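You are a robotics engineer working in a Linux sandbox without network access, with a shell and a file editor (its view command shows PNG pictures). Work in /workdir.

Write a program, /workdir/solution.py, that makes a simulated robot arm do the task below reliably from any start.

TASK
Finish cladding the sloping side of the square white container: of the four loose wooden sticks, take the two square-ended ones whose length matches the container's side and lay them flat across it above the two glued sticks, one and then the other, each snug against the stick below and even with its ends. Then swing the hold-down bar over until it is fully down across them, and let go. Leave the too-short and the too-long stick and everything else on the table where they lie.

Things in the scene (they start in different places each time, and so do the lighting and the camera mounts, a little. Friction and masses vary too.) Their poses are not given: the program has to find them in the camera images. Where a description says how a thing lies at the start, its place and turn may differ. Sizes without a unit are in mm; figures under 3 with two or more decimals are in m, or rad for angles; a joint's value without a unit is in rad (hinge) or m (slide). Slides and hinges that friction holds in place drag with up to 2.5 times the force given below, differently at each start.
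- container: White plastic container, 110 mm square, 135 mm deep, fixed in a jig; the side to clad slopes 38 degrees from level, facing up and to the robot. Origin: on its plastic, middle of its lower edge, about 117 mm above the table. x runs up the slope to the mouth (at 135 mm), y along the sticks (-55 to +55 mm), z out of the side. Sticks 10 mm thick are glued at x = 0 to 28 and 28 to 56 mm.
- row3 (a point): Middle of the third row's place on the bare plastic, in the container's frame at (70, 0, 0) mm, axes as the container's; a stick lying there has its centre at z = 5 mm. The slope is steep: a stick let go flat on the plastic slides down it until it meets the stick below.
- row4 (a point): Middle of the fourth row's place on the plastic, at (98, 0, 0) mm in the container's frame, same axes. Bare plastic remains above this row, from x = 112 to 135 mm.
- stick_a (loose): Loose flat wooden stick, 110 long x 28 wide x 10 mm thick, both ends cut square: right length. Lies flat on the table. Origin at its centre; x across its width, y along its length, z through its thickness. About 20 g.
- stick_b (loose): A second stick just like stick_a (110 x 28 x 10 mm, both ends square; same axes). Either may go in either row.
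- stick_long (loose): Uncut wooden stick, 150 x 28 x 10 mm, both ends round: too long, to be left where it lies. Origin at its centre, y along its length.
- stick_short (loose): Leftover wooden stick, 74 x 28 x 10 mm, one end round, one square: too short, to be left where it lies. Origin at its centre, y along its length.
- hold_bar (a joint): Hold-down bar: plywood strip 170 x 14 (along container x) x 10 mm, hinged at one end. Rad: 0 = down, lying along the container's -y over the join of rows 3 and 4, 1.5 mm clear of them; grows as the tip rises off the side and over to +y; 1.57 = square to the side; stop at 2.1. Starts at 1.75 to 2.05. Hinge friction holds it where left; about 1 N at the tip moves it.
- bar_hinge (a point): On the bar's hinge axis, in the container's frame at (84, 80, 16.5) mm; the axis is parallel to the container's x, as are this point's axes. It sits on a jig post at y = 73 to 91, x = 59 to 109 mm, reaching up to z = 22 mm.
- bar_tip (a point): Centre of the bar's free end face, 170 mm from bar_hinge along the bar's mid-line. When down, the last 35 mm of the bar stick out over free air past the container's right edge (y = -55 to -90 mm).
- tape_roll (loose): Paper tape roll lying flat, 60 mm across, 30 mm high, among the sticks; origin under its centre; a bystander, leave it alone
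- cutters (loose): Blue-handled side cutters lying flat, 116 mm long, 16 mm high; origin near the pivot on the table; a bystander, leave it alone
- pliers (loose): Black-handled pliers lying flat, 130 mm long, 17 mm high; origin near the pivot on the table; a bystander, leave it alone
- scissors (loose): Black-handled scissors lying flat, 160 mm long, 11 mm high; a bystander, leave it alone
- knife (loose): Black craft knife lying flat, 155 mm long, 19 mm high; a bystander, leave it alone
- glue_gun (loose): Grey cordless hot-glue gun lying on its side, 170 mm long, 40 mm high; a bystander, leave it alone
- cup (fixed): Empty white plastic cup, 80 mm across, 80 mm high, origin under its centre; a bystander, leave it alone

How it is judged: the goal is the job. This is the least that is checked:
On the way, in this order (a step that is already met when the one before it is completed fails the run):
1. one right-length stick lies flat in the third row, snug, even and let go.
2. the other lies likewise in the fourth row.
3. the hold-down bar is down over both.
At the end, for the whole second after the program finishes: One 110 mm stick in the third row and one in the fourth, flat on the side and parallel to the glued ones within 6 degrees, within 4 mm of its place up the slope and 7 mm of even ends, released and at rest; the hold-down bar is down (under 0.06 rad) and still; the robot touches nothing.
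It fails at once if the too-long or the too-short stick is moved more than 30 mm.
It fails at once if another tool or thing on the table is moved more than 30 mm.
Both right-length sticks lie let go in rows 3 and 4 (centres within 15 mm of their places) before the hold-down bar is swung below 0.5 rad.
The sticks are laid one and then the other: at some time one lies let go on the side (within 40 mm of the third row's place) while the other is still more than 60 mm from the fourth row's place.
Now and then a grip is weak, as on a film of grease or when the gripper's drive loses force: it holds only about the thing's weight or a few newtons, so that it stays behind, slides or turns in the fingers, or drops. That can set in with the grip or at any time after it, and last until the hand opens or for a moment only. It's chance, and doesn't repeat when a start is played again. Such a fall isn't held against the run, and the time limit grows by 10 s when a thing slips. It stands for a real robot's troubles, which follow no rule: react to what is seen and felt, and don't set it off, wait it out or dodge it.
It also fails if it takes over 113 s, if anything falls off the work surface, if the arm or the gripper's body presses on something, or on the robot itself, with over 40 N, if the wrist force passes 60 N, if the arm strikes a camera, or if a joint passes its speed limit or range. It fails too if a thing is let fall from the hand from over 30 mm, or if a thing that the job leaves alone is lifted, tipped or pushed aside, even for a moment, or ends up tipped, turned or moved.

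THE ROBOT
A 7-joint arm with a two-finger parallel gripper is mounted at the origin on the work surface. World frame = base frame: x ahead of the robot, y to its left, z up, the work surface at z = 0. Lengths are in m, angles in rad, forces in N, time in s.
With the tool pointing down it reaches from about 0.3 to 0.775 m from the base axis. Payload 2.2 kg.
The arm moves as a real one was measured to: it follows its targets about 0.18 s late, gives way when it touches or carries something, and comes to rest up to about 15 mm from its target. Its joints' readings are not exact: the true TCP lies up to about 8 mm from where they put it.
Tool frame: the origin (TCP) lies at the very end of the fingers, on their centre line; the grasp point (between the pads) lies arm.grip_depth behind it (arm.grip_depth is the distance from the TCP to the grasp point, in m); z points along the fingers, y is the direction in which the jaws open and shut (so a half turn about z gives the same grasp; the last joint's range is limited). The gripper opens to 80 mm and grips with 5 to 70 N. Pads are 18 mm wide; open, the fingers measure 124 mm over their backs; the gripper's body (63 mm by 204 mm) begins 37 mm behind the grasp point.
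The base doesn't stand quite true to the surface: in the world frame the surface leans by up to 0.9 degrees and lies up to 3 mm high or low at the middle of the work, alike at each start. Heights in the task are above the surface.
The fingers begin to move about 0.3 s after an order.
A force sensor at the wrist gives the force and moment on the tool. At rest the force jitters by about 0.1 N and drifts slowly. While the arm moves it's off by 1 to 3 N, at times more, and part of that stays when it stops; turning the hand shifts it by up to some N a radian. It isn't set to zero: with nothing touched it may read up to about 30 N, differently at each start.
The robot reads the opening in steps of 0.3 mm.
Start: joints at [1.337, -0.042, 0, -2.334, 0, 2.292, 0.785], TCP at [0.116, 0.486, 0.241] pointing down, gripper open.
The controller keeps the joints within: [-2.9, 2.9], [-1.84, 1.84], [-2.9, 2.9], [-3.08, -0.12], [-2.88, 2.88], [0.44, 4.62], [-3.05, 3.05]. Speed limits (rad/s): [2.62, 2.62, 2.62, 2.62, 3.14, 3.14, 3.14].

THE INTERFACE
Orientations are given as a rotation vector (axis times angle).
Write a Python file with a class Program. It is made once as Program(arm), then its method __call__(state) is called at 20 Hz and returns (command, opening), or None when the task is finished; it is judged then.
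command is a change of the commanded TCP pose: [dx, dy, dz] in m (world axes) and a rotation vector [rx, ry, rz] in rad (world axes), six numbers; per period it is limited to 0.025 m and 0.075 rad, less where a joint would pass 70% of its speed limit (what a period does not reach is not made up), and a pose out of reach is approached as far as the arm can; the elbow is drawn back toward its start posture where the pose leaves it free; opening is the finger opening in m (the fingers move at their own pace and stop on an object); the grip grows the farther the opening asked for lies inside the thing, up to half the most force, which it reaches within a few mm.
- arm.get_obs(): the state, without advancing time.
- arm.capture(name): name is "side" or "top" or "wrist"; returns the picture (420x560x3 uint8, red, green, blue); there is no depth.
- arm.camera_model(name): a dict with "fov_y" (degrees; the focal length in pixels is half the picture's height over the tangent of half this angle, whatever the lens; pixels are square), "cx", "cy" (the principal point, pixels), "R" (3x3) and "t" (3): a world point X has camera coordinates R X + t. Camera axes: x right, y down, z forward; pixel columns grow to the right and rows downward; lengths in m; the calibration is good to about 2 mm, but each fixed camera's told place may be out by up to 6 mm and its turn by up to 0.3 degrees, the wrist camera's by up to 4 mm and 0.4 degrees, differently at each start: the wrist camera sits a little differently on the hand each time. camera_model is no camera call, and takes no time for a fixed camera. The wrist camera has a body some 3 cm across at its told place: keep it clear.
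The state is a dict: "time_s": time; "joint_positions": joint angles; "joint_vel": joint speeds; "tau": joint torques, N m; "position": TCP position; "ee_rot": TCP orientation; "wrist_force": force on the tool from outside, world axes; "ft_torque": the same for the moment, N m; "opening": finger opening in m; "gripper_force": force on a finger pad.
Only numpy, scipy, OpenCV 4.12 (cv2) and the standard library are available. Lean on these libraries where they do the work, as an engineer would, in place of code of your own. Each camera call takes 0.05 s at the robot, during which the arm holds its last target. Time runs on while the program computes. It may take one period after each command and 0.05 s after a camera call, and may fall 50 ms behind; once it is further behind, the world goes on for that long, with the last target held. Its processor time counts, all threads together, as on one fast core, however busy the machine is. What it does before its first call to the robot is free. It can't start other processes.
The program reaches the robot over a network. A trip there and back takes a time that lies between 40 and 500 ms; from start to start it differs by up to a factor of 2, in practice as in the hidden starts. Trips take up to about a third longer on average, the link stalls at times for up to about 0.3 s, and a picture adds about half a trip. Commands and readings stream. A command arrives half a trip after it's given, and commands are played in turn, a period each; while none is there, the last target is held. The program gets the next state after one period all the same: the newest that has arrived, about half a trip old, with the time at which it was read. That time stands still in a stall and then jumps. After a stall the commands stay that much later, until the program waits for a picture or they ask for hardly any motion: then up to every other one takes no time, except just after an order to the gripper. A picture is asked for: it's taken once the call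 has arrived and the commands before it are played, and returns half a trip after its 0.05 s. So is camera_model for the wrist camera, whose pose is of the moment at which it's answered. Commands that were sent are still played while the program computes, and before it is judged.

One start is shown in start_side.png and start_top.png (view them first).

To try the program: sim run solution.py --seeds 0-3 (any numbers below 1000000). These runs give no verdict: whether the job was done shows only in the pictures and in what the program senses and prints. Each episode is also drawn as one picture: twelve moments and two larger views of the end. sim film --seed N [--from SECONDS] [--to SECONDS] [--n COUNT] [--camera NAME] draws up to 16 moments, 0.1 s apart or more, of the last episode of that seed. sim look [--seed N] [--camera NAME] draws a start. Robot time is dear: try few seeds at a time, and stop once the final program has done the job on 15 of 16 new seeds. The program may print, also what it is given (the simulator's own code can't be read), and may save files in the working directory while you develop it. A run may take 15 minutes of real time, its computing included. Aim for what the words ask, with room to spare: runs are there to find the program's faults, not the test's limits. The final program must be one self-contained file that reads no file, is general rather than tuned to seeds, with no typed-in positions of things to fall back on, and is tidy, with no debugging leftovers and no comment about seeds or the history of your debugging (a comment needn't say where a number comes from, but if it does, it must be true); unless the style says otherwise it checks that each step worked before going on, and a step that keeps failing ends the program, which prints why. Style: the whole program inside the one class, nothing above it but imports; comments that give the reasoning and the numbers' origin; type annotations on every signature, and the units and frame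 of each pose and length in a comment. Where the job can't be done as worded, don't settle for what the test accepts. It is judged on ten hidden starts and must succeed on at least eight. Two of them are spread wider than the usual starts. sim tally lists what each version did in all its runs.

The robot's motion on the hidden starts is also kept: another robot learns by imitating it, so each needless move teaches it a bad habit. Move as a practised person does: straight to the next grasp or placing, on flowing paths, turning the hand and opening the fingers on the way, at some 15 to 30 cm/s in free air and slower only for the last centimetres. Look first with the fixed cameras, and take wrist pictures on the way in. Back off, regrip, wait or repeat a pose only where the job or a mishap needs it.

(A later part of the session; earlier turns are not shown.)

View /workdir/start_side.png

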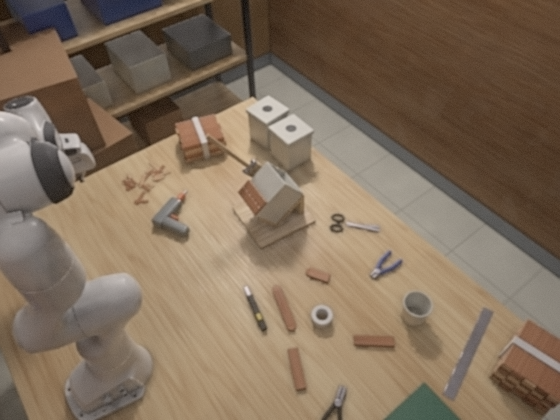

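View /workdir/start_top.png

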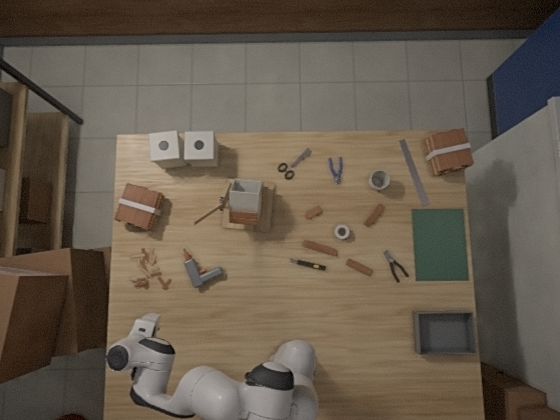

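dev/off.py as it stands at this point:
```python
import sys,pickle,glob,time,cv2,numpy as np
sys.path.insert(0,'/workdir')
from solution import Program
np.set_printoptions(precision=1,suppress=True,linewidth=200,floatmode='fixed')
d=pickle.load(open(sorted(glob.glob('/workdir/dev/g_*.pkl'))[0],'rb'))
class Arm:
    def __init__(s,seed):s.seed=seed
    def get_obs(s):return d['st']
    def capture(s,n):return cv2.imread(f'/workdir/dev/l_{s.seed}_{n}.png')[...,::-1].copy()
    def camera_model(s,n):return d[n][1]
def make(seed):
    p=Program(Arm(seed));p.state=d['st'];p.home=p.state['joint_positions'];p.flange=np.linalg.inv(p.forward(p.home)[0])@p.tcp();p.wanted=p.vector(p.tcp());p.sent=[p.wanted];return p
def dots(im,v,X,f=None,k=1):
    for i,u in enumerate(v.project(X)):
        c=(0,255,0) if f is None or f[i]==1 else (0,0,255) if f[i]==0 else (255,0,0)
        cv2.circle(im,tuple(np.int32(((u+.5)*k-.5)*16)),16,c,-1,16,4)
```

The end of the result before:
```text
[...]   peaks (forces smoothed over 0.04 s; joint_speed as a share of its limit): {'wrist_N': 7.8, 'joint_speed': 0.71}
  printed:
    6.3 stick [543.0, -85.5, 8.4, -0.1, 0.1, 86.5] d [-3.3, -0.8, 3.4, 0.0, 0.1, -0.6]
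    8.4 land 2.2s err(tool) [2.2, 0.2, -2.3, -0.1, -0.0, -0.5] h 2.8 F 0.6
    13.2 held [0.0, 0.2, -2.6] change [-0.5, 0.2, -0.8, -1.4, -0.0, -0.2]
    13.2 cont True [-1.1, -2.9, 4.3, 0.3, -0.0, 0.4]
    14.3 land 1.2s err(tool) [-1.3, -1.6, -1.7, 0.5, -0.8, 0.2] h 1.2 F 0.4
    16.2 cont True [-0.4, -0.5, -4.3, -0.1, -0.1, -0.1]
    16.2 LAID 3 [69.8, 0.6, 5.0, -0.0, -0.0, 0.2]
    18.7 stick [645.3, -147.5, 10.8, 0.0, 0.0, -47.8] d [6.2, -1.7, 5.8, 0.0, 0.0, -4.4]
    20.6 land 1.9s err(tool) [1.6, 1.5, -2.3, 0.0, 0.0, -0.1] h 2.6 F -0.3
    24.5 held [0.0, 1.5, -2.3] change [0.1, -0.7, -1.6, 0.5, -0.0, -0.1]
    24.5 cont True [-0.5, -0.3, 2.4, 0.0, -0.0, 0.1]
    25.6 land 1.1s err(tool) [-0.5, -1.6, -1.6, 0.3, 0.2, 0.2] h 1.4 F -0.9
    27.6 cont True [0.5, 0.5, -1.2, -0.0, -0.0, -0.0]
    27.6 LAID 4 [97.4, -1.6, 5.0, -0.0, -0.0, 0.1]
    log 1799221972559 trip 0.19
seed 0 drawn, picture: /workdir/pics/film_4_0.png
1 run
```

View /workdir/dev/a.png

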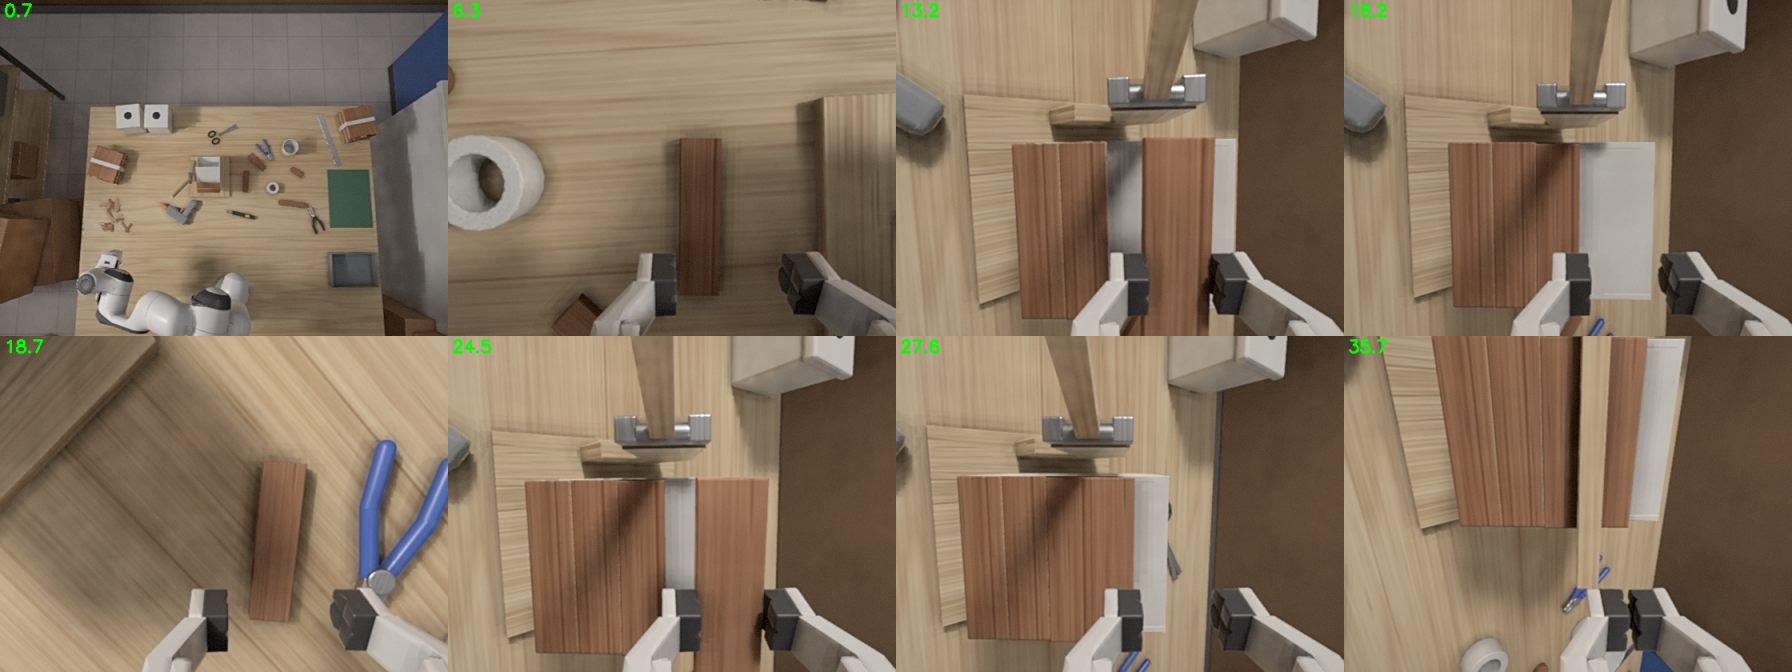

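```bash
cd /workdir/dev; python3 - <<'E'
import pickle,glob,cv2,numpy as np
log,pics=pickle.load(open(sorted(glob.glob('logs/*'))[-1],'rb'))
_,old=pickle.load(open('data.pkl','rb'))
a=pics[3]['img'][150:420,130:450];b=[p for p in old if p[0]=='touch2'][0][2][150:420,60:380]
cv2.imwrite('b.png',cv2.resize(np.hstack([a,b])[...,::-1],None,fx=3,fy=3,interpolation=2))
np.set_printoptions(precision=1,suppress=True,linewidth=200,floatmode='fixed')
from solution_path import *
E
cat > trace.py <<'E'
import sys,pickle,glob,numpy as np
np.set_printoptions(precision=1,suppress=True,linewidth=200,floatmode='fixed')
f=f'/workdir/dev/logs/{sys.argv[1]}.pkl' if sys.argv[1]!='-' else sorted(glob.glob('/workdir/dev/logs/*'))[-1]
log,pics=pickle.load(open(f,'rb'));a,b,k=map(float,sys.argv[2:5]);f0=None
for i,l in enumerate(log):
    if a<=l['time_s']<=b and i%k==0:
        C=l['C'] if len(sys.argv)>5 else np.eye(4);L=lambda p:(p-C[:3,3])@C[:3,:3]*1e3
        f0=l['wrist_force'] if f0 is None else f0
        print('%.2f'%l['time_s'],l['tag'],'want',L(l['wanted'][:3]),'is',L(l['position']),'bias',(l['sent']-l['wanted'])[:3]@C[:3,:3]*1e3,'F',(l['wrist_force']-f0)@C[:3,:3],'%.1f %.0f'%(l['opening']*1e3,l['gripper_force']),'v%.2f'%abs(l['joint_vel']/[2.62,2.62,2.62,2.62,3.14,3.14,3.14]).max())
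E
python3 trace.py - 6 10 2;python3 trace.py - 13 16.2 2 c; python3 trace.py - 27.5 37 3 c
```

View /workdir/dev/b.png

View /workdir/pics/film_4_0.png

```text
6.32 pick/land/land/move want [544.1 -80.5  74.6] is [544.2 -80.3  75.9] bias [ 4.2 -2.2  6.0] F [0.0 0.0 0.0] 46.1 0 v0.02
6.42 pick/land/land/move want [543.9 -81.6  67.2] is [544.2 -80.4  75.6] bias [ 4.2 -2.1  6.1] F [ 0.2  0.1 -0.2] 46.1 0 v0.01
6.51 pick/land/land/move want [543.5 -83.5  54.0] is [544.2 -80.2  75.5] bias [ 4.2 -2.2  6.3] F [-0.1 -0.0  0.0] 46.1 0 v0.00
6.62 pick/land/land/move want [543.1 -85.0  40.7] is [544.3 -79.6  75.4] bias [ 4.2 -2.4  6.3] F [0.1 0.3 0.1] 46.1 0 v0.02
6.69 pick/land/land/move want [543.0 -85.5  29.7] is [544.7 -79.1  74.9] bias [ 4.0 -2.8  6.5] F [0.7 0.5 0.1] 46.1 0 v0.04
6.78 pick/land/land/move want [543.0 -85.5  20.8] is [545.8 -78.9  74.0] bias [ 3.6 -3.1  6.6] F [-0.3 -0.0  0.2] 46.1 0 v0.06
6.91 pick/land/land/move want [543.0 -85.5  14.6] is [547.6 -80.5  67.9] bias [ 2.4 -3.2  6.5] F [-0.3  0.6  1.5] 46.1 0 v0.09
7.01 pick/land/land/move want [543.0 -85.5  10.3] is [547.2 -82.8  57.1] bias [ 1.6 -3.1  5.3] F [ 0.1 -0.3  0.7] 46.1 0 v0.09
7.11 pick/land/land/move want [543.0 -85.5   7.1] is [545.8 -84.8  44.0] bias [ 1.5 -2.9  4.4] F [-0.1  0.5  0.4] 46.1 0 v0.09
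7.22 pick/land/land/move want [543.0 -85.5   5.6] is [543.1 -85.8  29.9] bias [ 2.2 -2.8  5.1] F [ 0.3  0.0 -0.6] 46.1 0 v0.07
7.31 pick/land/land/move want [543.0 -85.5   5.4] is [541.2 -85.7  22.3] bias [ 3.4 -2.8  5.3] F [ 0.3  0.0 -0.5] 46.1 0 v0.05
7.42 pick/land/land want [543.0 -85.5   5.4] is [539.4 -85.1  15.2] bias [ 4.4 -3.0  5.6] F [-0.4  0.4 -0.5] 46.1 0 v0.04
7.52 pick/land/land want [543.0 -85.5   5.4] is [538.9 -84.7  11.9] bias [ 5.0 -3.4  5.0] F [ 0.4  0.3 -0.3] 46.1 0 v0.04
7.62 pick/land/land want [543.0 -85.5   5.4] is [539.0 -84.4  10.3] bias [ 5.2 -3.6  3.7] F [ 0.3  0.3 -0.5] 46.1 0 v0.03
7.71 pick/land/land want [543.0 -85.5   5.4] is [539.5 -84.5  10.0] bias [ 5.4 -3.7  2.5] F [ 0.2  0.5 -0.2] 46.1 0 v0.03
7.82 pick/land/land want [543.0 -85.5   5.4] is [540.1 -85.0   9.9] bias [ 5.7 -3.6  1.8] F [ 0.5  0.3 -0.2] 46.1 0 v0.03
7.89 pick/land/land want [543.0 -85.5   5.4] is [540.4 -85.4  10.0] bias [ 6.2 -3.4  1.5] F [0.6 0.3 0.2] 46.1 0 v0.03
8.01 pick/land/land want [543.0 -85.5   5.4] is [540.6 -85.9   9.9] bias [ 6.6 -3.3  1.2] F [ 0.2 -0.1  0.0] 46.1 0 v0.02
8.12 pick/land/land want [543.0 -85.5   5.4] is [540.6 -85.9   9.6] bias [ 7.0 -3.2  0.6] F [0.2 0.2 0.1] 46.1 0 v0.02
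8.20 pick/land/land want [543.0 -85.5   5.4] is [540.7 -85.8   9.2] bias [ 7.2 -3.3 -0.1] F [0.1 0.1 0.1] 46.1 0 v0.02
8.32 pick/land/land want [543.0 -85.5   5.4] is [541.1 -85.5   8.6] bias [ 7.4 -3.4 -0.6] F [-0.1 -0.1  0.3] 46.1 0 v0.02
8.43 pick/hold want [543.0 -85.5   5.4] is [541.5 -85.2   8.2] bias [ 7.4 -3.4 -0.8] F [-0.1 -0.1  0.3] 46.1 0 v0.02
8.52 pick/hold want [543.0 -85.5   5.4] is [541.9 -85.1   7.7] bias [ 7.4 -3.4 -0.8] F [ 0.1  0.2 -0.0] 46.1 0 v0.02
8.62 pick/hold want [543.0 -85.5   5.4] is [542.2 -85.1   7.2] bias [ 7.4 -3.4 -0.8] F [ 0.2 -0.4 -0.2] 46.1 0 v0.02
8.71 pick/hold want [543.0 -85.5   5.4] is [542.4 -85.2   6.6] bias [ 7.4 -3.4 -0.8] F [ 0.1 -0.2  0.2] 46.1 0 v0.02
8.82 pick/hold want [543.0 -85.5   5.4] is [542.5 -85.4   6.1] bias [ 7.4 -3.4 -0.8] F [ 0.1  0.2 -0.3] 46.1 0 v0.02
8.92 pick/hold want [543.0 -85.5   5.4] is [542.6 -85.5   5.9] bias [ 7.4 -3.4 -0.8] F [0.1 0.1 0.0] 46.1 0 v0.02
9.01 pick/hold want [543.0 -85.5   5.4] is [542.6 -85.5   5.9] bias [ 7.4 -3.4 -0.8] F [ 0.1 -0.0  0.1] 40.6 0 v0.02
9.12 pick/hold want [543.0 -85.5   5.4] is [542.7 -85.6   5.8] bias [ 7.4 -3.4 -0.8] F [-0.1 -0.0  0.0] 30.2 0 v0.01
9.21 lay/move want [543.0 -85.5   5.8] is [542.8 -85.6   5.8] bias [ 6.0 -2.8 -0.6] F [-0.6 -0.2  1.1] 27.5 35 v0.01
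9.32 lay/move want [543.0 -85.5   8.4] is [543.0 -85.6   5.8] bias [ 4.9 -2.3 -0.5] F [-0.5  0.1  1.6] 27.5 35 v0.01
9.38 lay/move want [543.0 -85.5  15.6] is [543.1 -85.6   5.8] bias [ 4.0 -1.8 -0.4] F [-0.4  0.2  1.7] 27.5 35 v0.01
9.51 lay/move want [543.0 -85.5  28.5] is [543.2 -85.6   5.8] bias [ 3.2 -1.5 -0.3] F [-1.3  0.2  3.7] 27.5 35 v0.01
9.62 lay/move want [543.0 -85.5  46.3] is [543.3 -85.6   5.7] bias [ 2.6 -1.2 -0.3] F [-1.1 -0.1  3.9] 27.5 35 v0.01
9.72 lay/move want [543.0 -85.5  67.8] is [543.4 -85.6   5.8] bias [ 2.1 -1.0 -0.2] F [-0.0 -0.4 -0.3] 27.5 35 v0.01
9.80 lay/move want [543.0 -85.5  91.8] is [543.8 -85.4   6.5] bias [ 1.7 -0.8 -0.2] F [-0.1 -0.1 -0.6] 27.5 35 v0.01
9.88 lay/move want [543.0 -85.5 117.9] is [545.1 -85.3  10.1] bias [ 1.4 -0.6 -0.1] F [-0.4 -0.4 -1.3] 27.5 35 v0.05
13.27 lay/land/land/move want [87.7  2.2 45.3] is [87.2  2.7 49.6] bias [ 5.7 -0.0 -1.4] F [0.0 0.0 0.0] 27.5 35 v0.00
13.36 lay/land/land/move want [89.8  1.1 35.1] is [87.4  2.7 49.6] bias [ 5.5  0.0 -1.5] F [ 0.0 -0.1  0.1] 27.5 35 v0.00
13.47 lay/land/land/move want [91.5  0.2 23.3] is [87.4  2.7 49.6] bias [ 5.4  0.0 -1.5] F [-0.1 -0.1  0.1] 27.5 35 v0.00
13.55 lay/land/land/move want [92.0  0.0 15.1] is [87.4  2.7 49.6] bias [ 5.3  0.0 -1.5] F [-0.1 -0.0  0.2] 27.5 35 v0.02
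13.64 lay/land/land/move want [92.0  0.0 10.1] is [87.5  3.1 49.2] bias [ 5.3 -0.1 -1.5] F [-0.3 -0.6  0.2] 27.5 35 v0.10
13.73 lay/land/land/move want [92.0  0.0  6.3] is [87.9  3.8 46.7] bias [ 5.3 -0.6 -1.8] F [0.1 0.5 0.7] 27.5 35 v0.17
13.86 lay/land/land/move want [92.0  0.0  3.9] is [89.1  3.0 37.5] bias [ 5.6 -1.0 -2.4] F [-0.2  0.4  0.9] 27.5 35 v0.15
13.96 lay/land/land/move want [92.0  0.0  3.3] is [89.6  1.5 27.4] bias [ 6.2 -1.3 -3.8] F [-0.2 -0.1  1.6] 27.5 35 v0.12
14.07 lay/land/land want [92.0  0.0  3.2] is [89.5 -0.3 17.3] bias [ 6.8 -0.8 -4.2] F [0.6 0.6 0.1] 27.5 35 v0.10
14.16 lay/land/land want [92.0  0.0  3.2] is [89.5 -1.4 10.9] bias [ 7.2 -0.1 -4.1] F [ 0.2  0.6 -0.2] 27.5 35 v0.07
14.26 lay/land/land want [92.0  0.0  3.2] is [90.0 -1.8  6.3] bias [ 7.3  0.3 -4.2] F [-0.1 -0.1 -0.6] 27.5 35 v0.04
14.36 lay/hold want [92.0  0.0  3.2] is [90.7 -1.7  3.6] bias [ 7.3  0.3 -4.2] F [-0.1 -0.3  0.9] 27.5 35 v0.03
14.46 lay/hold want [92.0  0.0  3.2] is [91.3 -1.5  3.1] bias [ 7.3  0.3 -4.2] F [-0.4 -0.9  2.2] 27.5 35 v0.03
14.57 lay/hold want [92.0  0.0  3.2] is [92.1 -0.7  3.2] bias [ 7.3  0.3 -4.2] F [-0.1 -0.6  1.5] 27.5 35 v0.03
14.67 lay/hold want [92.0  0.0  3.2] is [92.7 -0.1  3.2] bias [ 7.3  0.3 -4.2] F [-0.0 -0.2  0.8] 27.5 35 v0.03
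14.72 lay/hold want [92.0  0.0  3.2] is [92.9 -0.0  3.2] bias [ 7.3  0.3 -4.2] F [-0.3 -0.2  0.7] 27.5 35 v0.02
14.84 lay/hold want [92.0  0.0  3.2] is [93.1  0.0  3.2] bias [ 7.3  0.3 -4.2] F [ 0.0  0.0 -0.0] 28.2 0 v0.02
14.95 check_row/move want [92.0  0.0  3.7] is [93.3  0.1  3.2] bias [ 5.9  0.2 -3.4] F [ 0.1 -0.0 -0.1] 31.5 0 v0.02
15.05 check_row/move want [92.0  0.0  6.2] is [93.5  0.1  3.3] bias [ 4.8  0.2 -2.7] F [ 0.2 -0.1  0.1] 32.0 0 v0.02
15.16 check_row/move want [92.0  0.0 12.6] is [93.6  0.1  3.3] bias [ 3.9  0.2 -2.2] F [-0.1 -0.0  0.2] 32.0 0 v0.02
15.27 check_row/move want [92.0  0.0 24.5] is [93.7  0.1  3.3] bias [ 3.2  0.1 -1.8] F [ 0.1 -0.1  0.1] 32.0 0 v0.02
15.35 check_row/move want [92.0  0.0 41.1] is [93.7  0.1  3.3] bias [ 2.6  0.1 -1.4] F [ 0.1 -0.3  0.0] 32.0 0 v0.01
15.43 check_row/move want [92.0  0.0 58.0] is [93.8  0.3  3.4] bias [ 2.1  0.1 -1.2] F [ 0.1 -0.3 -0.0] 32.0 0 v0.01
15.57 check_row/move want [92.0  0.0 69.0] is [93.9  1.1  3.8] bias [ 1.7  0.1 -1.0] F [ 0.2 -0.3 -0.7] 32.0 0 v0.02
15.66 check_row/move want [92.0  0.0 72.8] is [94.6  1.3  7.1] bias [ 1.4  0.1 -0.8] F [ 0.6 -0.1 -2.1] 32.0 0 v0.12
15.74 check_row/move want [92.0  0.0 73.2] is [95.5  0.4 14.5] bias [ 1.1  0.0 -0.6] F [ 1.3  0.0 -1.1] 32.0 0 v0.21
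15.82 check_row/hold want [92.0  0.0 73.2] is [96.9 -0.0 24.9] bias [ 1.1  0.0 -0.6] F [ 0.5 -0.1 -0.6] 32.0 0 v0.26
27.74 swing_bar/move want [117.7   1.7  78.1] is [121.3   2.5  69.9] bias [ 0.8 -0.1 -0.4] F [0.0 0.0 0.0] 32.0 0 v0.01
27.91 swing_bar/move want [110.9   2.4  92.5] is [120.7   2.3  69.7] bias [ 0.6 -0.1 -0.3] F [0.1 0.1 0.3] 32.0 0 v0.00
28.03 swing_bar/move want [102.0   3.3 111.6] is [120.6   2.4  69.7] bias [ 0.4 -0.1 -0.2] F [0.3 0.2 0.6] 32.0 0 v0.04
28.21 swing_bar/move want [ 96.2   3.8 123.9] is [119.6   0.9  71.2] bias [ 0.3 -0.0 -0.2] F [-0.1  0.2  0.0] 27.2 0 v0.40
28.31 swing_bar/move want [ 91.7   4.3 133.6] is [118.7   1.8  76.2] bias [ 0.2 -0.0 -0.1] F [ 0.1 -0.2 -0.1] 17.9 0 v0.66
28.42 swing_bar/move want [ 87.3   5.2 143.8] is [116.6   7.3  85.1] bias [ 0.2 -0.0 -0.1] F [0.0 0.1 1.2] 7.3 0 v0.70
28.42 swing_bar/move want [ 84.5  12.0 159.7] is [116.6   7.3  85.1] bias [ 0.1 -0.0 -0.1] F [0.0 0.1 1.2] 7.3 0 v0.70
28.81 swing_bar/move want [ 84.0  28.1 185.1] is [102.0   7.5 117.6] bias [ 0.1 -0.0 -0.0] F [-0.2  0.0  0.6] 4.0 0 v0.06
28.93 swing_bar/move want [ 84.0  53.9 209.3] is [ 99.3   7.2 119.6] bias [ 0.1 -0.0 -0.0] F [ 0.6 -0.1 -0.1] 4.0 0 v0.14
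29.10 swing_bar/move want [ 84.0  91.4 217.0] is [ 96.8   9.1 124.8] bias [ 0.0 -0.0 -0.0] F [ 1.2  0.0 -0.7] 4.0 0 v0.17
29.25 swing_bar/move want [ 84.0 132.2 212.4] is [ 94.1  15.9 137.1] bias [ 0.0 -0.0 -0.0] F [-0.2 -0.8 -0.5] 4.0 0 v0.21
29.40 swing_bar/move want [ 84.0 171.0 198.6] is [ 93.5  29.9 158.5] bias [ 0.0 -0.0 -0.0] F [-0.1 -0.8  0.8] 4.0 0 v0.29
29.54 swing_bar/move want [ 84.0 199.0 180.2] is [ 93.3  50.4 184.0] bias [ 0.0 -0.0 -0.0] F [-0.1  1.0  0.0] 4.0 0 v0.27
29.68 swing_bar/move want [ 84.0 199.7 159.1] is [ 89.1  79.6 203.1] bias [ 0.0 -0.0 -0.0] F [-0.9 -0.4  0.4] 4.0 0 v0.28
29.86 swing_bar/move want [ 84.0 187.5 139.4] is [ 82.4 124.8 209.7] bias [ 0.0 -0.0 -0.0] F [-0.3  1.4  0.5] 4.0 0 v0.30
29.99 swing_bar/move want [ 84.0 181.7 130.5] is [ 79.3 155.4 203.4] bias [ 0.0 -0.0 -0.0] F [-0.6  2.0 -0.4] 4.0 0 v0.37
30.13 swing_bar/move want [ 84.0 181.0 130.0] is [ 77.9 182.3 187.1] bias [1.3 0.1 1.2] F [0.0 1.6 1.7] 4.0 0 v0.36
30.15 swing_bar/move want [ 84.0 172.3 135.8] is [ 78.0 184.7 184.8] bias [2.4 1.7 1.4] F [-0.7  1.5  1.2] 4.0 0 v0.35
30.43 swing_bar/move want [ 84.0 150.4 148.1] is [ 83.0 183.3 142.8] bias [ 2.0  3.8 -0.3] F [-0.0 -1.3 -1.3] 4.0 0 v0.26
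30.60 swing_bar/move want [ 84.0 125.2 157.1] is [ 85.3 172.7 126.7] bias [0.8 5.4 0.4] F [ 0.7 -0.6 -0.9] 4.0 0 v0.09
30.75 swing_bar/move want [ 84.0  98.7 161.4] is [ 84.9 172.5 123.6] bias [-0.2  7.4  3.2] F [-0.5  0.7  0.4] 4.0 0 v0.04
30.88 swing_bar/move want [ 84.0  71.9 160.7] is [ 88.4 172.9 127.2] bias [-1.1  7.9  4.2] F [-0.3  0.8 -0.2] 4.0 0 v0.19
31.05 swing_bar/move want [ 84.0  45.6 155.1] is [ 95.4 161.4 141.3] bias [-4.5  7.5  2.6] F [ 0.2  2.0 -1.1] 4.0 1 v0.40
31.20 swing_bar/move want [ 84.0  20.9 144.7] is [ 94.8 141.9 150.7] bias [-7.0  6.4  1.1] F [1.5 1.8 0.1] 4.0 1 v0.40
31.31 swing_bar/move want [ 84.0  -1.5 130.0] is [ 93.9 125.9 154.3] bias [-8.0  5.6  1.6] F [1.5 2.9 0.2] 4.0 1 v0.35
31.51 swing_bar/move want [ 84.0 -20.7 111.7] is [ 92.1  92.4 155.0] bias [-8.4  6.7  5.0] F [1.3 2.2 2.8] 4.0 1 v0.25
31.62 swing_bar/move want [ 84.0 -34.8  92.8] is [ 91.2  70.5 152.4] bias [-8.4  7.2  8.6] F [2.5 2.6 1.0] 4.0 1 v0.19
31.78 swing_bar/move want [ 84.0 -43.7  76.4] is [ 88.0  40.7 146.2] bias [-8.9  6.4  9.1] F [ 2.8  2.5 -0.7] 4.0 1 v0.15
31.82 swing_bar/move want [ 84.0 -49.1  62.6] is [ 87.1  35.3 144.4] bias [-8.8  7.0  9.2] F [ 3.2  2.5 -1.1] 4.0 1 v0.14
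32.10 swing_bar/move want [ 84.0 -52.2  51.2] is [ 83.4  -4.8 120.8] bias [-8.2  8.0  9.8] F [1.0 2.2 0.4] 4.0 1 v0.24
32.23 swing_bar/move want [ 84.0 -54.6  40.7] is [ 80.7 -21.1 106.6] bias [-6.9  8.3 10.3] F [1.2 1.4 0.2] 4.0 1 v0.35
32.41 swing_bar/move want [ 84.0 -56.0  32.6] is [ 74.7 -36.5  88.4] bias [-3.6  8.4 11.4] F [1.3 1.5 0.9] 4.0 1 v0.51
32.55 swing_bar/move want [ 84.0 -56.4  26.5] is [ 72.8 -44.0  74.0] bias [-0.6  7.8 11.6] F [1.6 0.8 1.4] 4.0 1 v0.64
32.70 swing_bar/move want [ 84.0 -56.8  20.7] is [ 72.5 -48.7  61.0] bias [ 1.1  7.4 11.4] F [ 2.1 -0.0  1.4] 4.0 1 v0.68
32.83 swing_bar/move want [ 84.0 -57.1  17.4] is [ 72.5 -51.1  52.5] bias [ 2.2  7.3 11.1] F [ 1.3 -0.5  1.3] 4.0 1 v0.69
32.98 swing_bar/hold want [ 84.0 -57.1  17.1] is [ 72.8 -52.9  43.6] bias [ 2.6  7.4 11.2] F [-0.7 -0.5  1.4] 4.0 1 v0.58
33.15 swing_bar/hold want [ 84.0 -57.1  17.1] is [ 75.6 -52.1  37.3] bias [ 2.6  7.4 11.2] F [-0.5  0.2  0.3] 4.0 1 v0.45
33.28 swing_bar/hold want [ 84.0 -57.1  17.1] is [ 78.7 -51.4  34.5] bias [ 2.6  7.4 11.2] F [-0.5  1.1  0.7] 4.0 1 v0.33
33.46 swing_bar/hold want [ 84.0 -57.1  17.1] is [ 81.2 -51.4  32.6] bias [ 2.6  7.4 11.2] F [-1.0  0.4  1.1] 4.0 1 v0.13
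33.61 swing_bar/hold want [ 84.0 -57.1  17.1] is [ 81.8 -50.6  31.6] bias [ 2.6  7.4 11.2] F [-0.0 -1.1  1.2] 4.0 1 v0.07
33.75 swing_bar/hold want [ 84.0 -57.1  17.1] is [ 82.3 -49.7  30.6] bias [ 2.6  7.4 11.2] F [-0.6 -0.7  1.1] 4.0 1 v0.07
33.90 swing_bar/hold want [ 84.0 -57.1  17.1] is [ 82.2 -49.8  30.1] bias [ 2.6  7.4 11.2] F [-0.2 -0.3  1.6] 4.0 1 v0.06
34.02 swing_bar/move want [ 84.0 -57.1  17.8] is [ 82.1 -49.8  30.0] bias [2.1 6.0 9.1] F [-0.5 -0.2  1.7] 4.0 1 v0.05
34.19 swing_bar/move want [ 84.0 -57.1  25.0] is [ 82.1 -49.8  29.9] bias [1.6 4.4 6.6] F [-0.5 -0.3  1.6] 4.0 1 v0.05
34.35 swing_bar/move want [ 84.0 -57.1  40.2] is [ 82.1 -49.8  29.9] bias [1.1 3.2 4.8] F [-0.3 -0.3  1.4] 4.0 1 v0.04
34.39 swing_bar/move want [ 84.0 -57.1  54.5] is [ 82.1 -49.8  29.8] bias [0.8 2.3 3.5] F [-0.5 -0.3  1.5] 4.0 1 v0.04
34.62 swing_bar/move want [ 84.0 -57.1  66.3] is [ 82.0 -49.7  29.4] bias [0.6 1.7 2.6] F [-0.3 -0.7  1.7] 4.0 1 v0.05
34.77 swing_bar/move want [ 84.0 -57.1  74.7] is [ 83.0 -51.2  30.0] bias [0.4 1.2 1.9] F [ 0.5  0.7 -0.3] 4.0 0 v0.17
34.96 swing_bar/move want [ 84.0 -57.1  77.1] is [ 92.1 -54.8  39.5] bias [0.3 0.9 1.4] F [ 0.2 -0.6 -0.2] 4.0 0 v0.60
35.11 swing_bar/hold want [ 84.0 -57.1  77.1] is [ 96.4 -53.3  51.7] bias [0.3 0.8 1.2] F [ 1.3 -0.3 -0.5] 4.0 0 v0.68
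Traceback (most recent call last):
  File "<stdin>", line 7, in <module>
ModuleNotFoundError: No module named 'solution_path'
```

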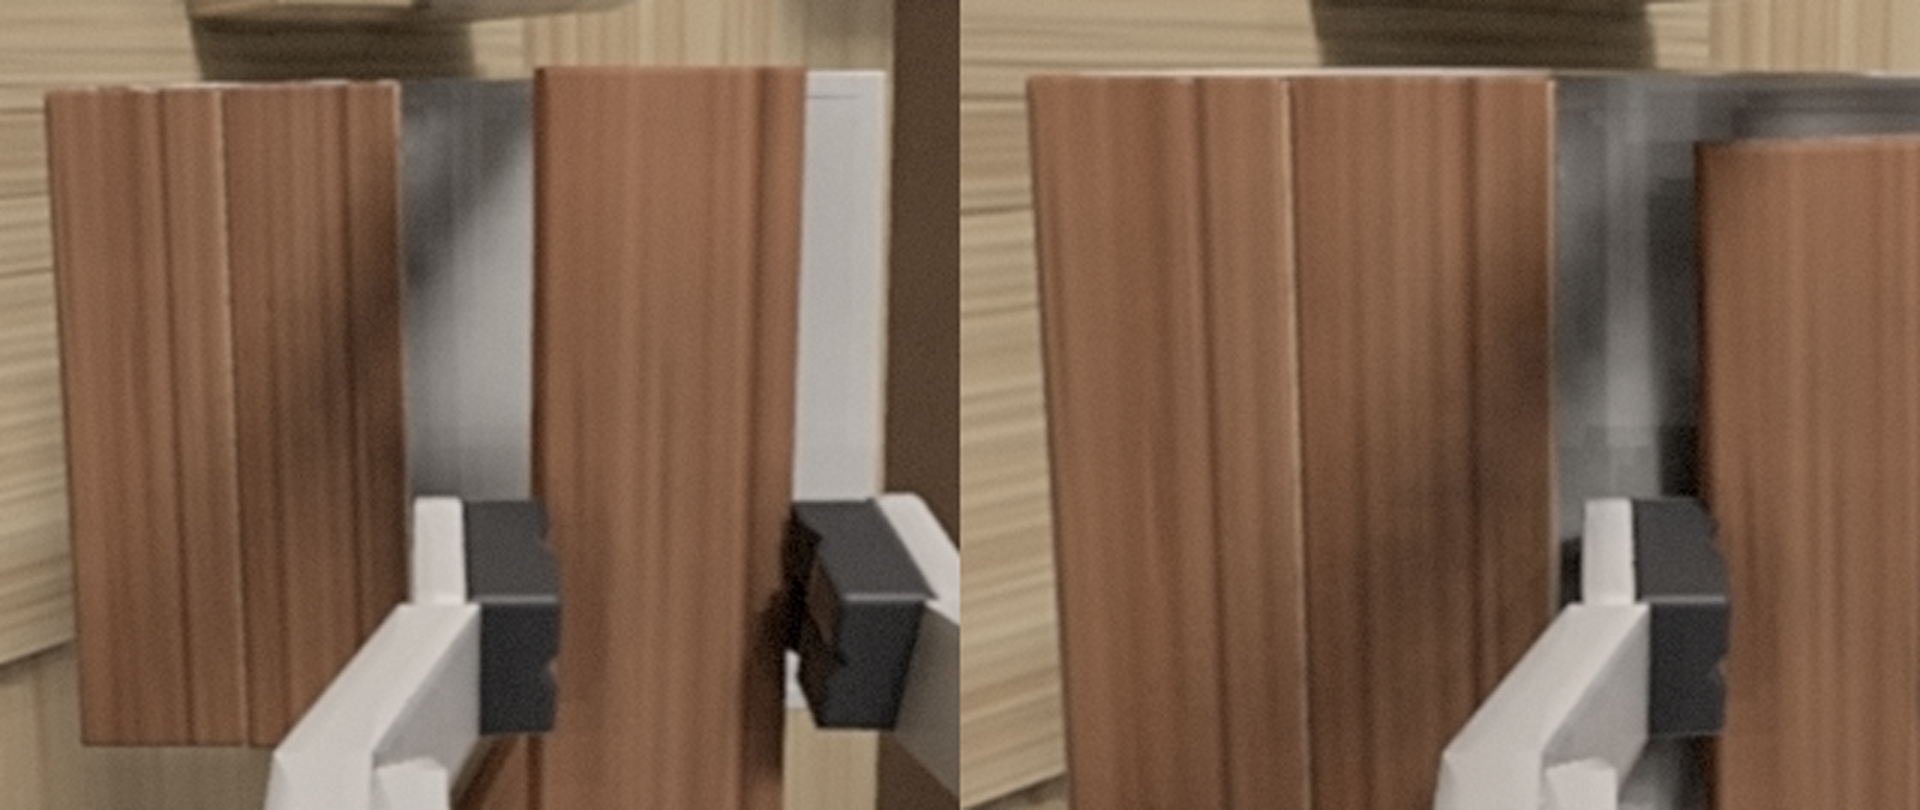

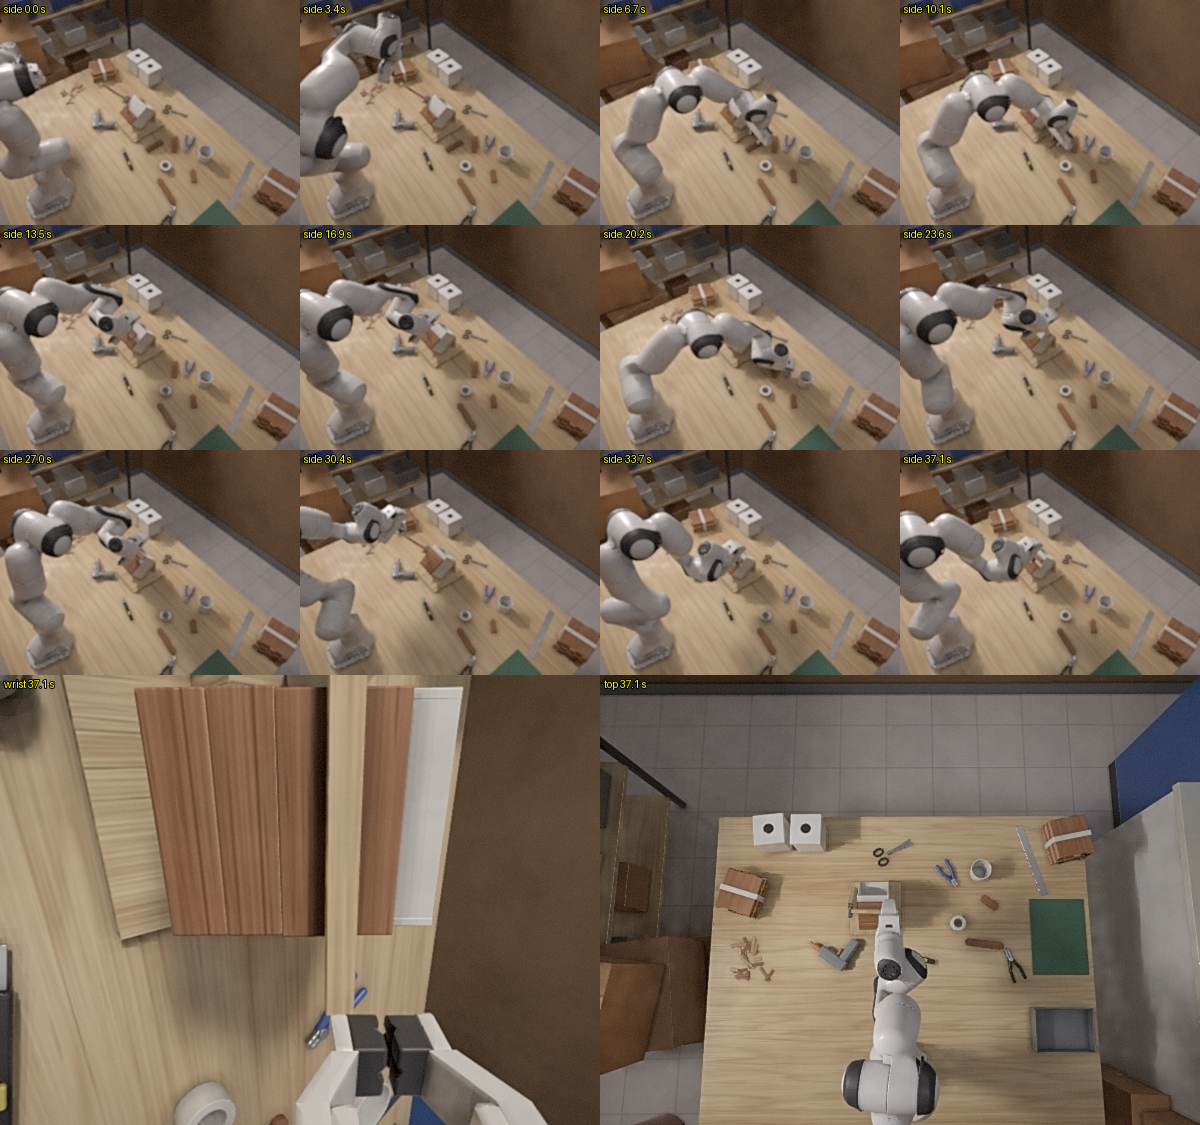

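```bash
cd /workdir/dev; cat > t_j.py <<'E'
from off import *
log,pics=pickle.load(open(sorted(glob.glob('logs/*'))[-1],'rb'));p=make(0)
np.set_printoptions(precision=2)
def sim(mode,k):
    q=log[0]['joint_positions'].copy();Q=[]
    for l in log:
        goal=p.turns(l['sent']).as_matrix();q0=q.copy()
        for it in range(3):
            T,J=p.forward(q);e=np.r_[l['sent'][:3]-T[:3,3],cv2.Rodrigues(goal@T[:3,:3].T)[0].ravel()];S=J.T@np.linalg.inv(J@J.T+1e-5*np.eye(6))
            pull=k*(p.home-q)*mode*(it==0);q=q+pull+S@(e-J@pull)
        Q.append(q)
    return np.array(Q)
M=np.array([l['joint_positions'] for l in log])
for name,mode in dict(all=np.ones(7),q3=np.eye(7)[2],no1=np.array([0,1,1,1,1,1,0]),q234=np.array([0,1,1,1,0,0,0])).items():
    for k in(0,.02,.05,.1,.2,.5):
        Q=sim(mode,k);print(name,k,np.abs(Q[:-9]-M[9:]).mean(0))
for i in range(0,len(log),12):print('%.1f'%log[i]['time_s'],log[i]['tag'][:14].ljust(14),M[i])
E
python3 t_j.py
```

```text
all 0 [1.39 0.62 1.40 0.09 0.81 0.15 0.62]
all 0.02 [1.62 0.83 1.67 0.11 1.62 0.26 1.23]
all 0.05 [1.58 0.79 1.61 0.13 1.45 0.26 1.10]
all 0.1 [1.58 0.79 1.60 0.13 1.44 0.27 1.09]
all 0.2 [1.58 0.79 1.60 0.13 1.44 0.27 1.08]
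all 0.5 [1.58 0.79 1.60 0.14 1.44 0.27 1.08]
q3 0 [1.39 0.62 1.40 0.09 0.81 0.15 0.62]
q3 0.02 [0.21 0.05 0.22 0.03 0.13 0.04 0.10]
q3 0.05 [0.09 0.04 0.09 0.03 0.07 0.02 0.07]
q3 0.1 [0.14 0.06 0.14 0.04 0.17 0.04 0.16]
q3 0.2 [0.33 0.07 0.35 0.06 0.32 0.05 0.28]
q3 0.5 [0.37 0.07 0.39 0.06 0.35 0.05 0.30]
no1 0 [1.39 0.62 1.40 0.09 0.81 0.15 0.62]
no1 0.02 [0.10 0.04 0.10 0.03 0.06 0.02 0.06]
no1 0.05 [0.09 0.04 0.09 0.03 0.09 0.02 0.08]
no1 0.1 [0.15 0.04 0.16 0.03 0.15 0.03 0.13]
no1 0.2 [0.22 0.05 0.22 0.03 0.19 0.03 0.15]
no1 0.5 [0.25 0.05 0.26 0.03 0.20 0.04 0.16]
q234 0 [1.39 0.62 1.40 0.09 0.81 0.15 0.62]
q234 0.02 [0.15 0.04 0.16 0.03 0.10 0.03 0.08]
q234 0.05 [0.09 0.04 0.09 0.03 0.08 0.02 0.08]
q234 0.1 [0.26 0.06 0.28 0.06 0.28 0.04 0.25]
q234 0.2 [0.34 0.07 0.36 0.06 0.32 0.05 0.28]
q234 0.5 [0.38 0.07 0.39 0.06 0.35 0.05 0.30]
0.0 pick/move      [ 1.34 -0.04  0.00 -2.33  0.00  2.29  0.79]
1.7 pick/move      [ 1.34 -0.04 -0.00 -2.33  0.00  2.29  0.78]
2.2 pick/move      [ 1.26 -0.27 -0.13 -2.37 -0.00  2.08  0.34]
2.9 pick/move      [ 1.15 -0.50 -0.30 -2.31 -0.06  1.77 -0.24]
3.5 pick/move      [ 1.01 -0.51 -0.51 -2.19 -0.13  1.62 -0.96]
4.1 pick/move      [ 0.84 -0.25 -0.73 -1.94 -0.11  1.55 -1.81]
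4.7 pick/move      [ 0.54  0.17 -0.74 -1.64  0.07  1.51 -2.48]
5.3 pick/move      [ 0.39  0.31 -0.57 -1.88  0.11  1.87 -2.52]
5.9 pick/hold      [ 0.24  0.53 -0.39 -1.97  0.18  2.17 -2.55]
6.8 pick/land/land [ 0.16  0.55 -0.31 -1.97  0.17  2.21 -2.55]
7.4 pick/land/land [ 0.07  0.65 -0.22 -1.98  0.16  2.34 -2.55]
8.0 pick/land/land [ 0.02  0.65 -0.17 -1.97  0.13  2.35 -2.54]
8.6 pick/hold      [-0.01  0.66 -0.14 -1.97  0.10  2.36 -2.51]
9.2 lay/move       [-0.03  0.66 -0.12 -1.96  0.07  2.36 -2.49]
9.8 lay/move       [-0.05  0.66 -0.10 -1.96  0.05  2.36 -2.48]
10.4 lay/move       [-0.06  0.45 -0.09 -1.96  0.03  2.14 -2.47]
11.0 lay/move       [-0.07  0.18 -0.08 -1.92  0.02  1.90 -2.35]
11.6 lay/move       [-0.03 -0.06 -0.01 -2.30  0.23  2.40 -1.80]
12.2 lay/move       [ 0.19 -0.13  0.01 -2.59  0.91  2.96 -1.72]
12.8 lay/land/land/ [ 0.36 -0.02 -0.04 -2.48  1.83  3.07 -2.34]
13.7 lay/land/land/ [ 0.37  0.03 -0.04 -2.43  1.91  3.07 -2.42]
14.4 lay/hold       [ 0.38  0.17 -0.09 -2.33  2.00  3.03 -2.55]
14.9 check_row/move [ 0.42  0.17 -0.13 -2.32  2.01  3.02 -2.56]
15.6 check_row/move [ 0.44  0.17 -0.15 -2.32  2.01  3.01 -2.56]
16.5 pick/move      [ 0.46 -0.05 -0.12 -2.49  1.75  3.07 -2.28]
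17.1 pick/move      [ 0.40 -0.05 -0.12 -2.51  1.48  3.05 -1.98]
17.7 pick/move      [ 0.18  0.13 -0.26 -2.34  0.80  2.72 -1.17]
18.3 pick/hold      [ 0.01  0.54 -0.27 -1.95  0.67  2.54 -0.82]
19.3 pick/land/land [-0.09  0.62 -0.16 -1.89  0.61  2.56 -0.74]
19.9 pick/land/land [-0.17  0.76 -0.07 -1.82  0.58  2.65 -0.69]
20.5 pick/land/land [-0.23  0.77 -0.01 -1.81  0.52  2.68 -0.65]
21.1 pick/hold      [-0.27  0.78  0.03 -1.81  0.47  2.70 -0.61]
21.7 lay/move       [-0.30  0.78  0.07 -1.81  0.42  2.70 -0.58]
22.1 lay/move       [-0.32  0.76  0.09 -1.81  0.38  2.70 -0.56]
22.9 lay/move       [-0.39  0.42  0.22 -2.05  0.39  2.68 -0.67]
23.5 lay/move       [-0.36  0.02  0.39 -2.37  0.82  2.80 -1.26]
24.5 lay/land/land/ [-0.03  0.01  0.36 -2.44  1.61  3.08 -2.13]
25.2 lay/land/land/ [ 0.01  0.06  0.31 -2.39  1.75  3.10 -2.29]
25.8 lay/hold       [ 0.13  0.19  0.18 -2.27  1.86  3.11 -2.43]
26.3 check_row/move [ 0.21  0.19  0.10 -2.27  1.86  3.11 -2.43]
26.9 check_row/move [ 0.27  0.19  0.03 -2.27  1.86  3.11 -2.42]
28.0 swing_bar/move [ 0.31 -0.03  0.03 -2.47  1.50  3.11 -2.02]
28.4 swing_bar/move [ 0.22 -0.09  0.15 -2.59  1.02  3.19 -1.51]
29.2 swing_bar/move [-0.23 -0.36  0.62 -2.78  0.55  3.11 -0.92]
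29.9 swing_bar/move [-0.22 -0.66  0.86 -2.75  0.41  2.85 -0.50]
30.4 swing_bar/move [-0.65 -0.50  1.31 -2.58  0.15  2.97 -0.18]
31.1 swing_bar/move [-0.59 -0.42  1.18 -2.61  0.06  3.01 -0.15]
31.6 swing_bar/move [-0.26 -0.42  0.69 -2.77  0.05  3.03 -0.34]
32.2 swing_bar/move [-0.45 -0.28  0.64 -2.83 -0.09  3.26 -0.46]
32.8 swing_bar/move [-1.34 -0.13  1.49 -2.76  0.04  3.39 -0.64]
33.5 swing_bar/hold [-2.07 -0.14  2.09 -2.70 -0.37  3.44 -0.35]
34.0 swing_bar/move [-2.07 -0.16  2.06 -2.68 -0.49  3.46 -0.23]
34.6 swing_bar/move [-2.05 -0.18  2.02 -2.66 -0.57  3.46 -0.15]
```

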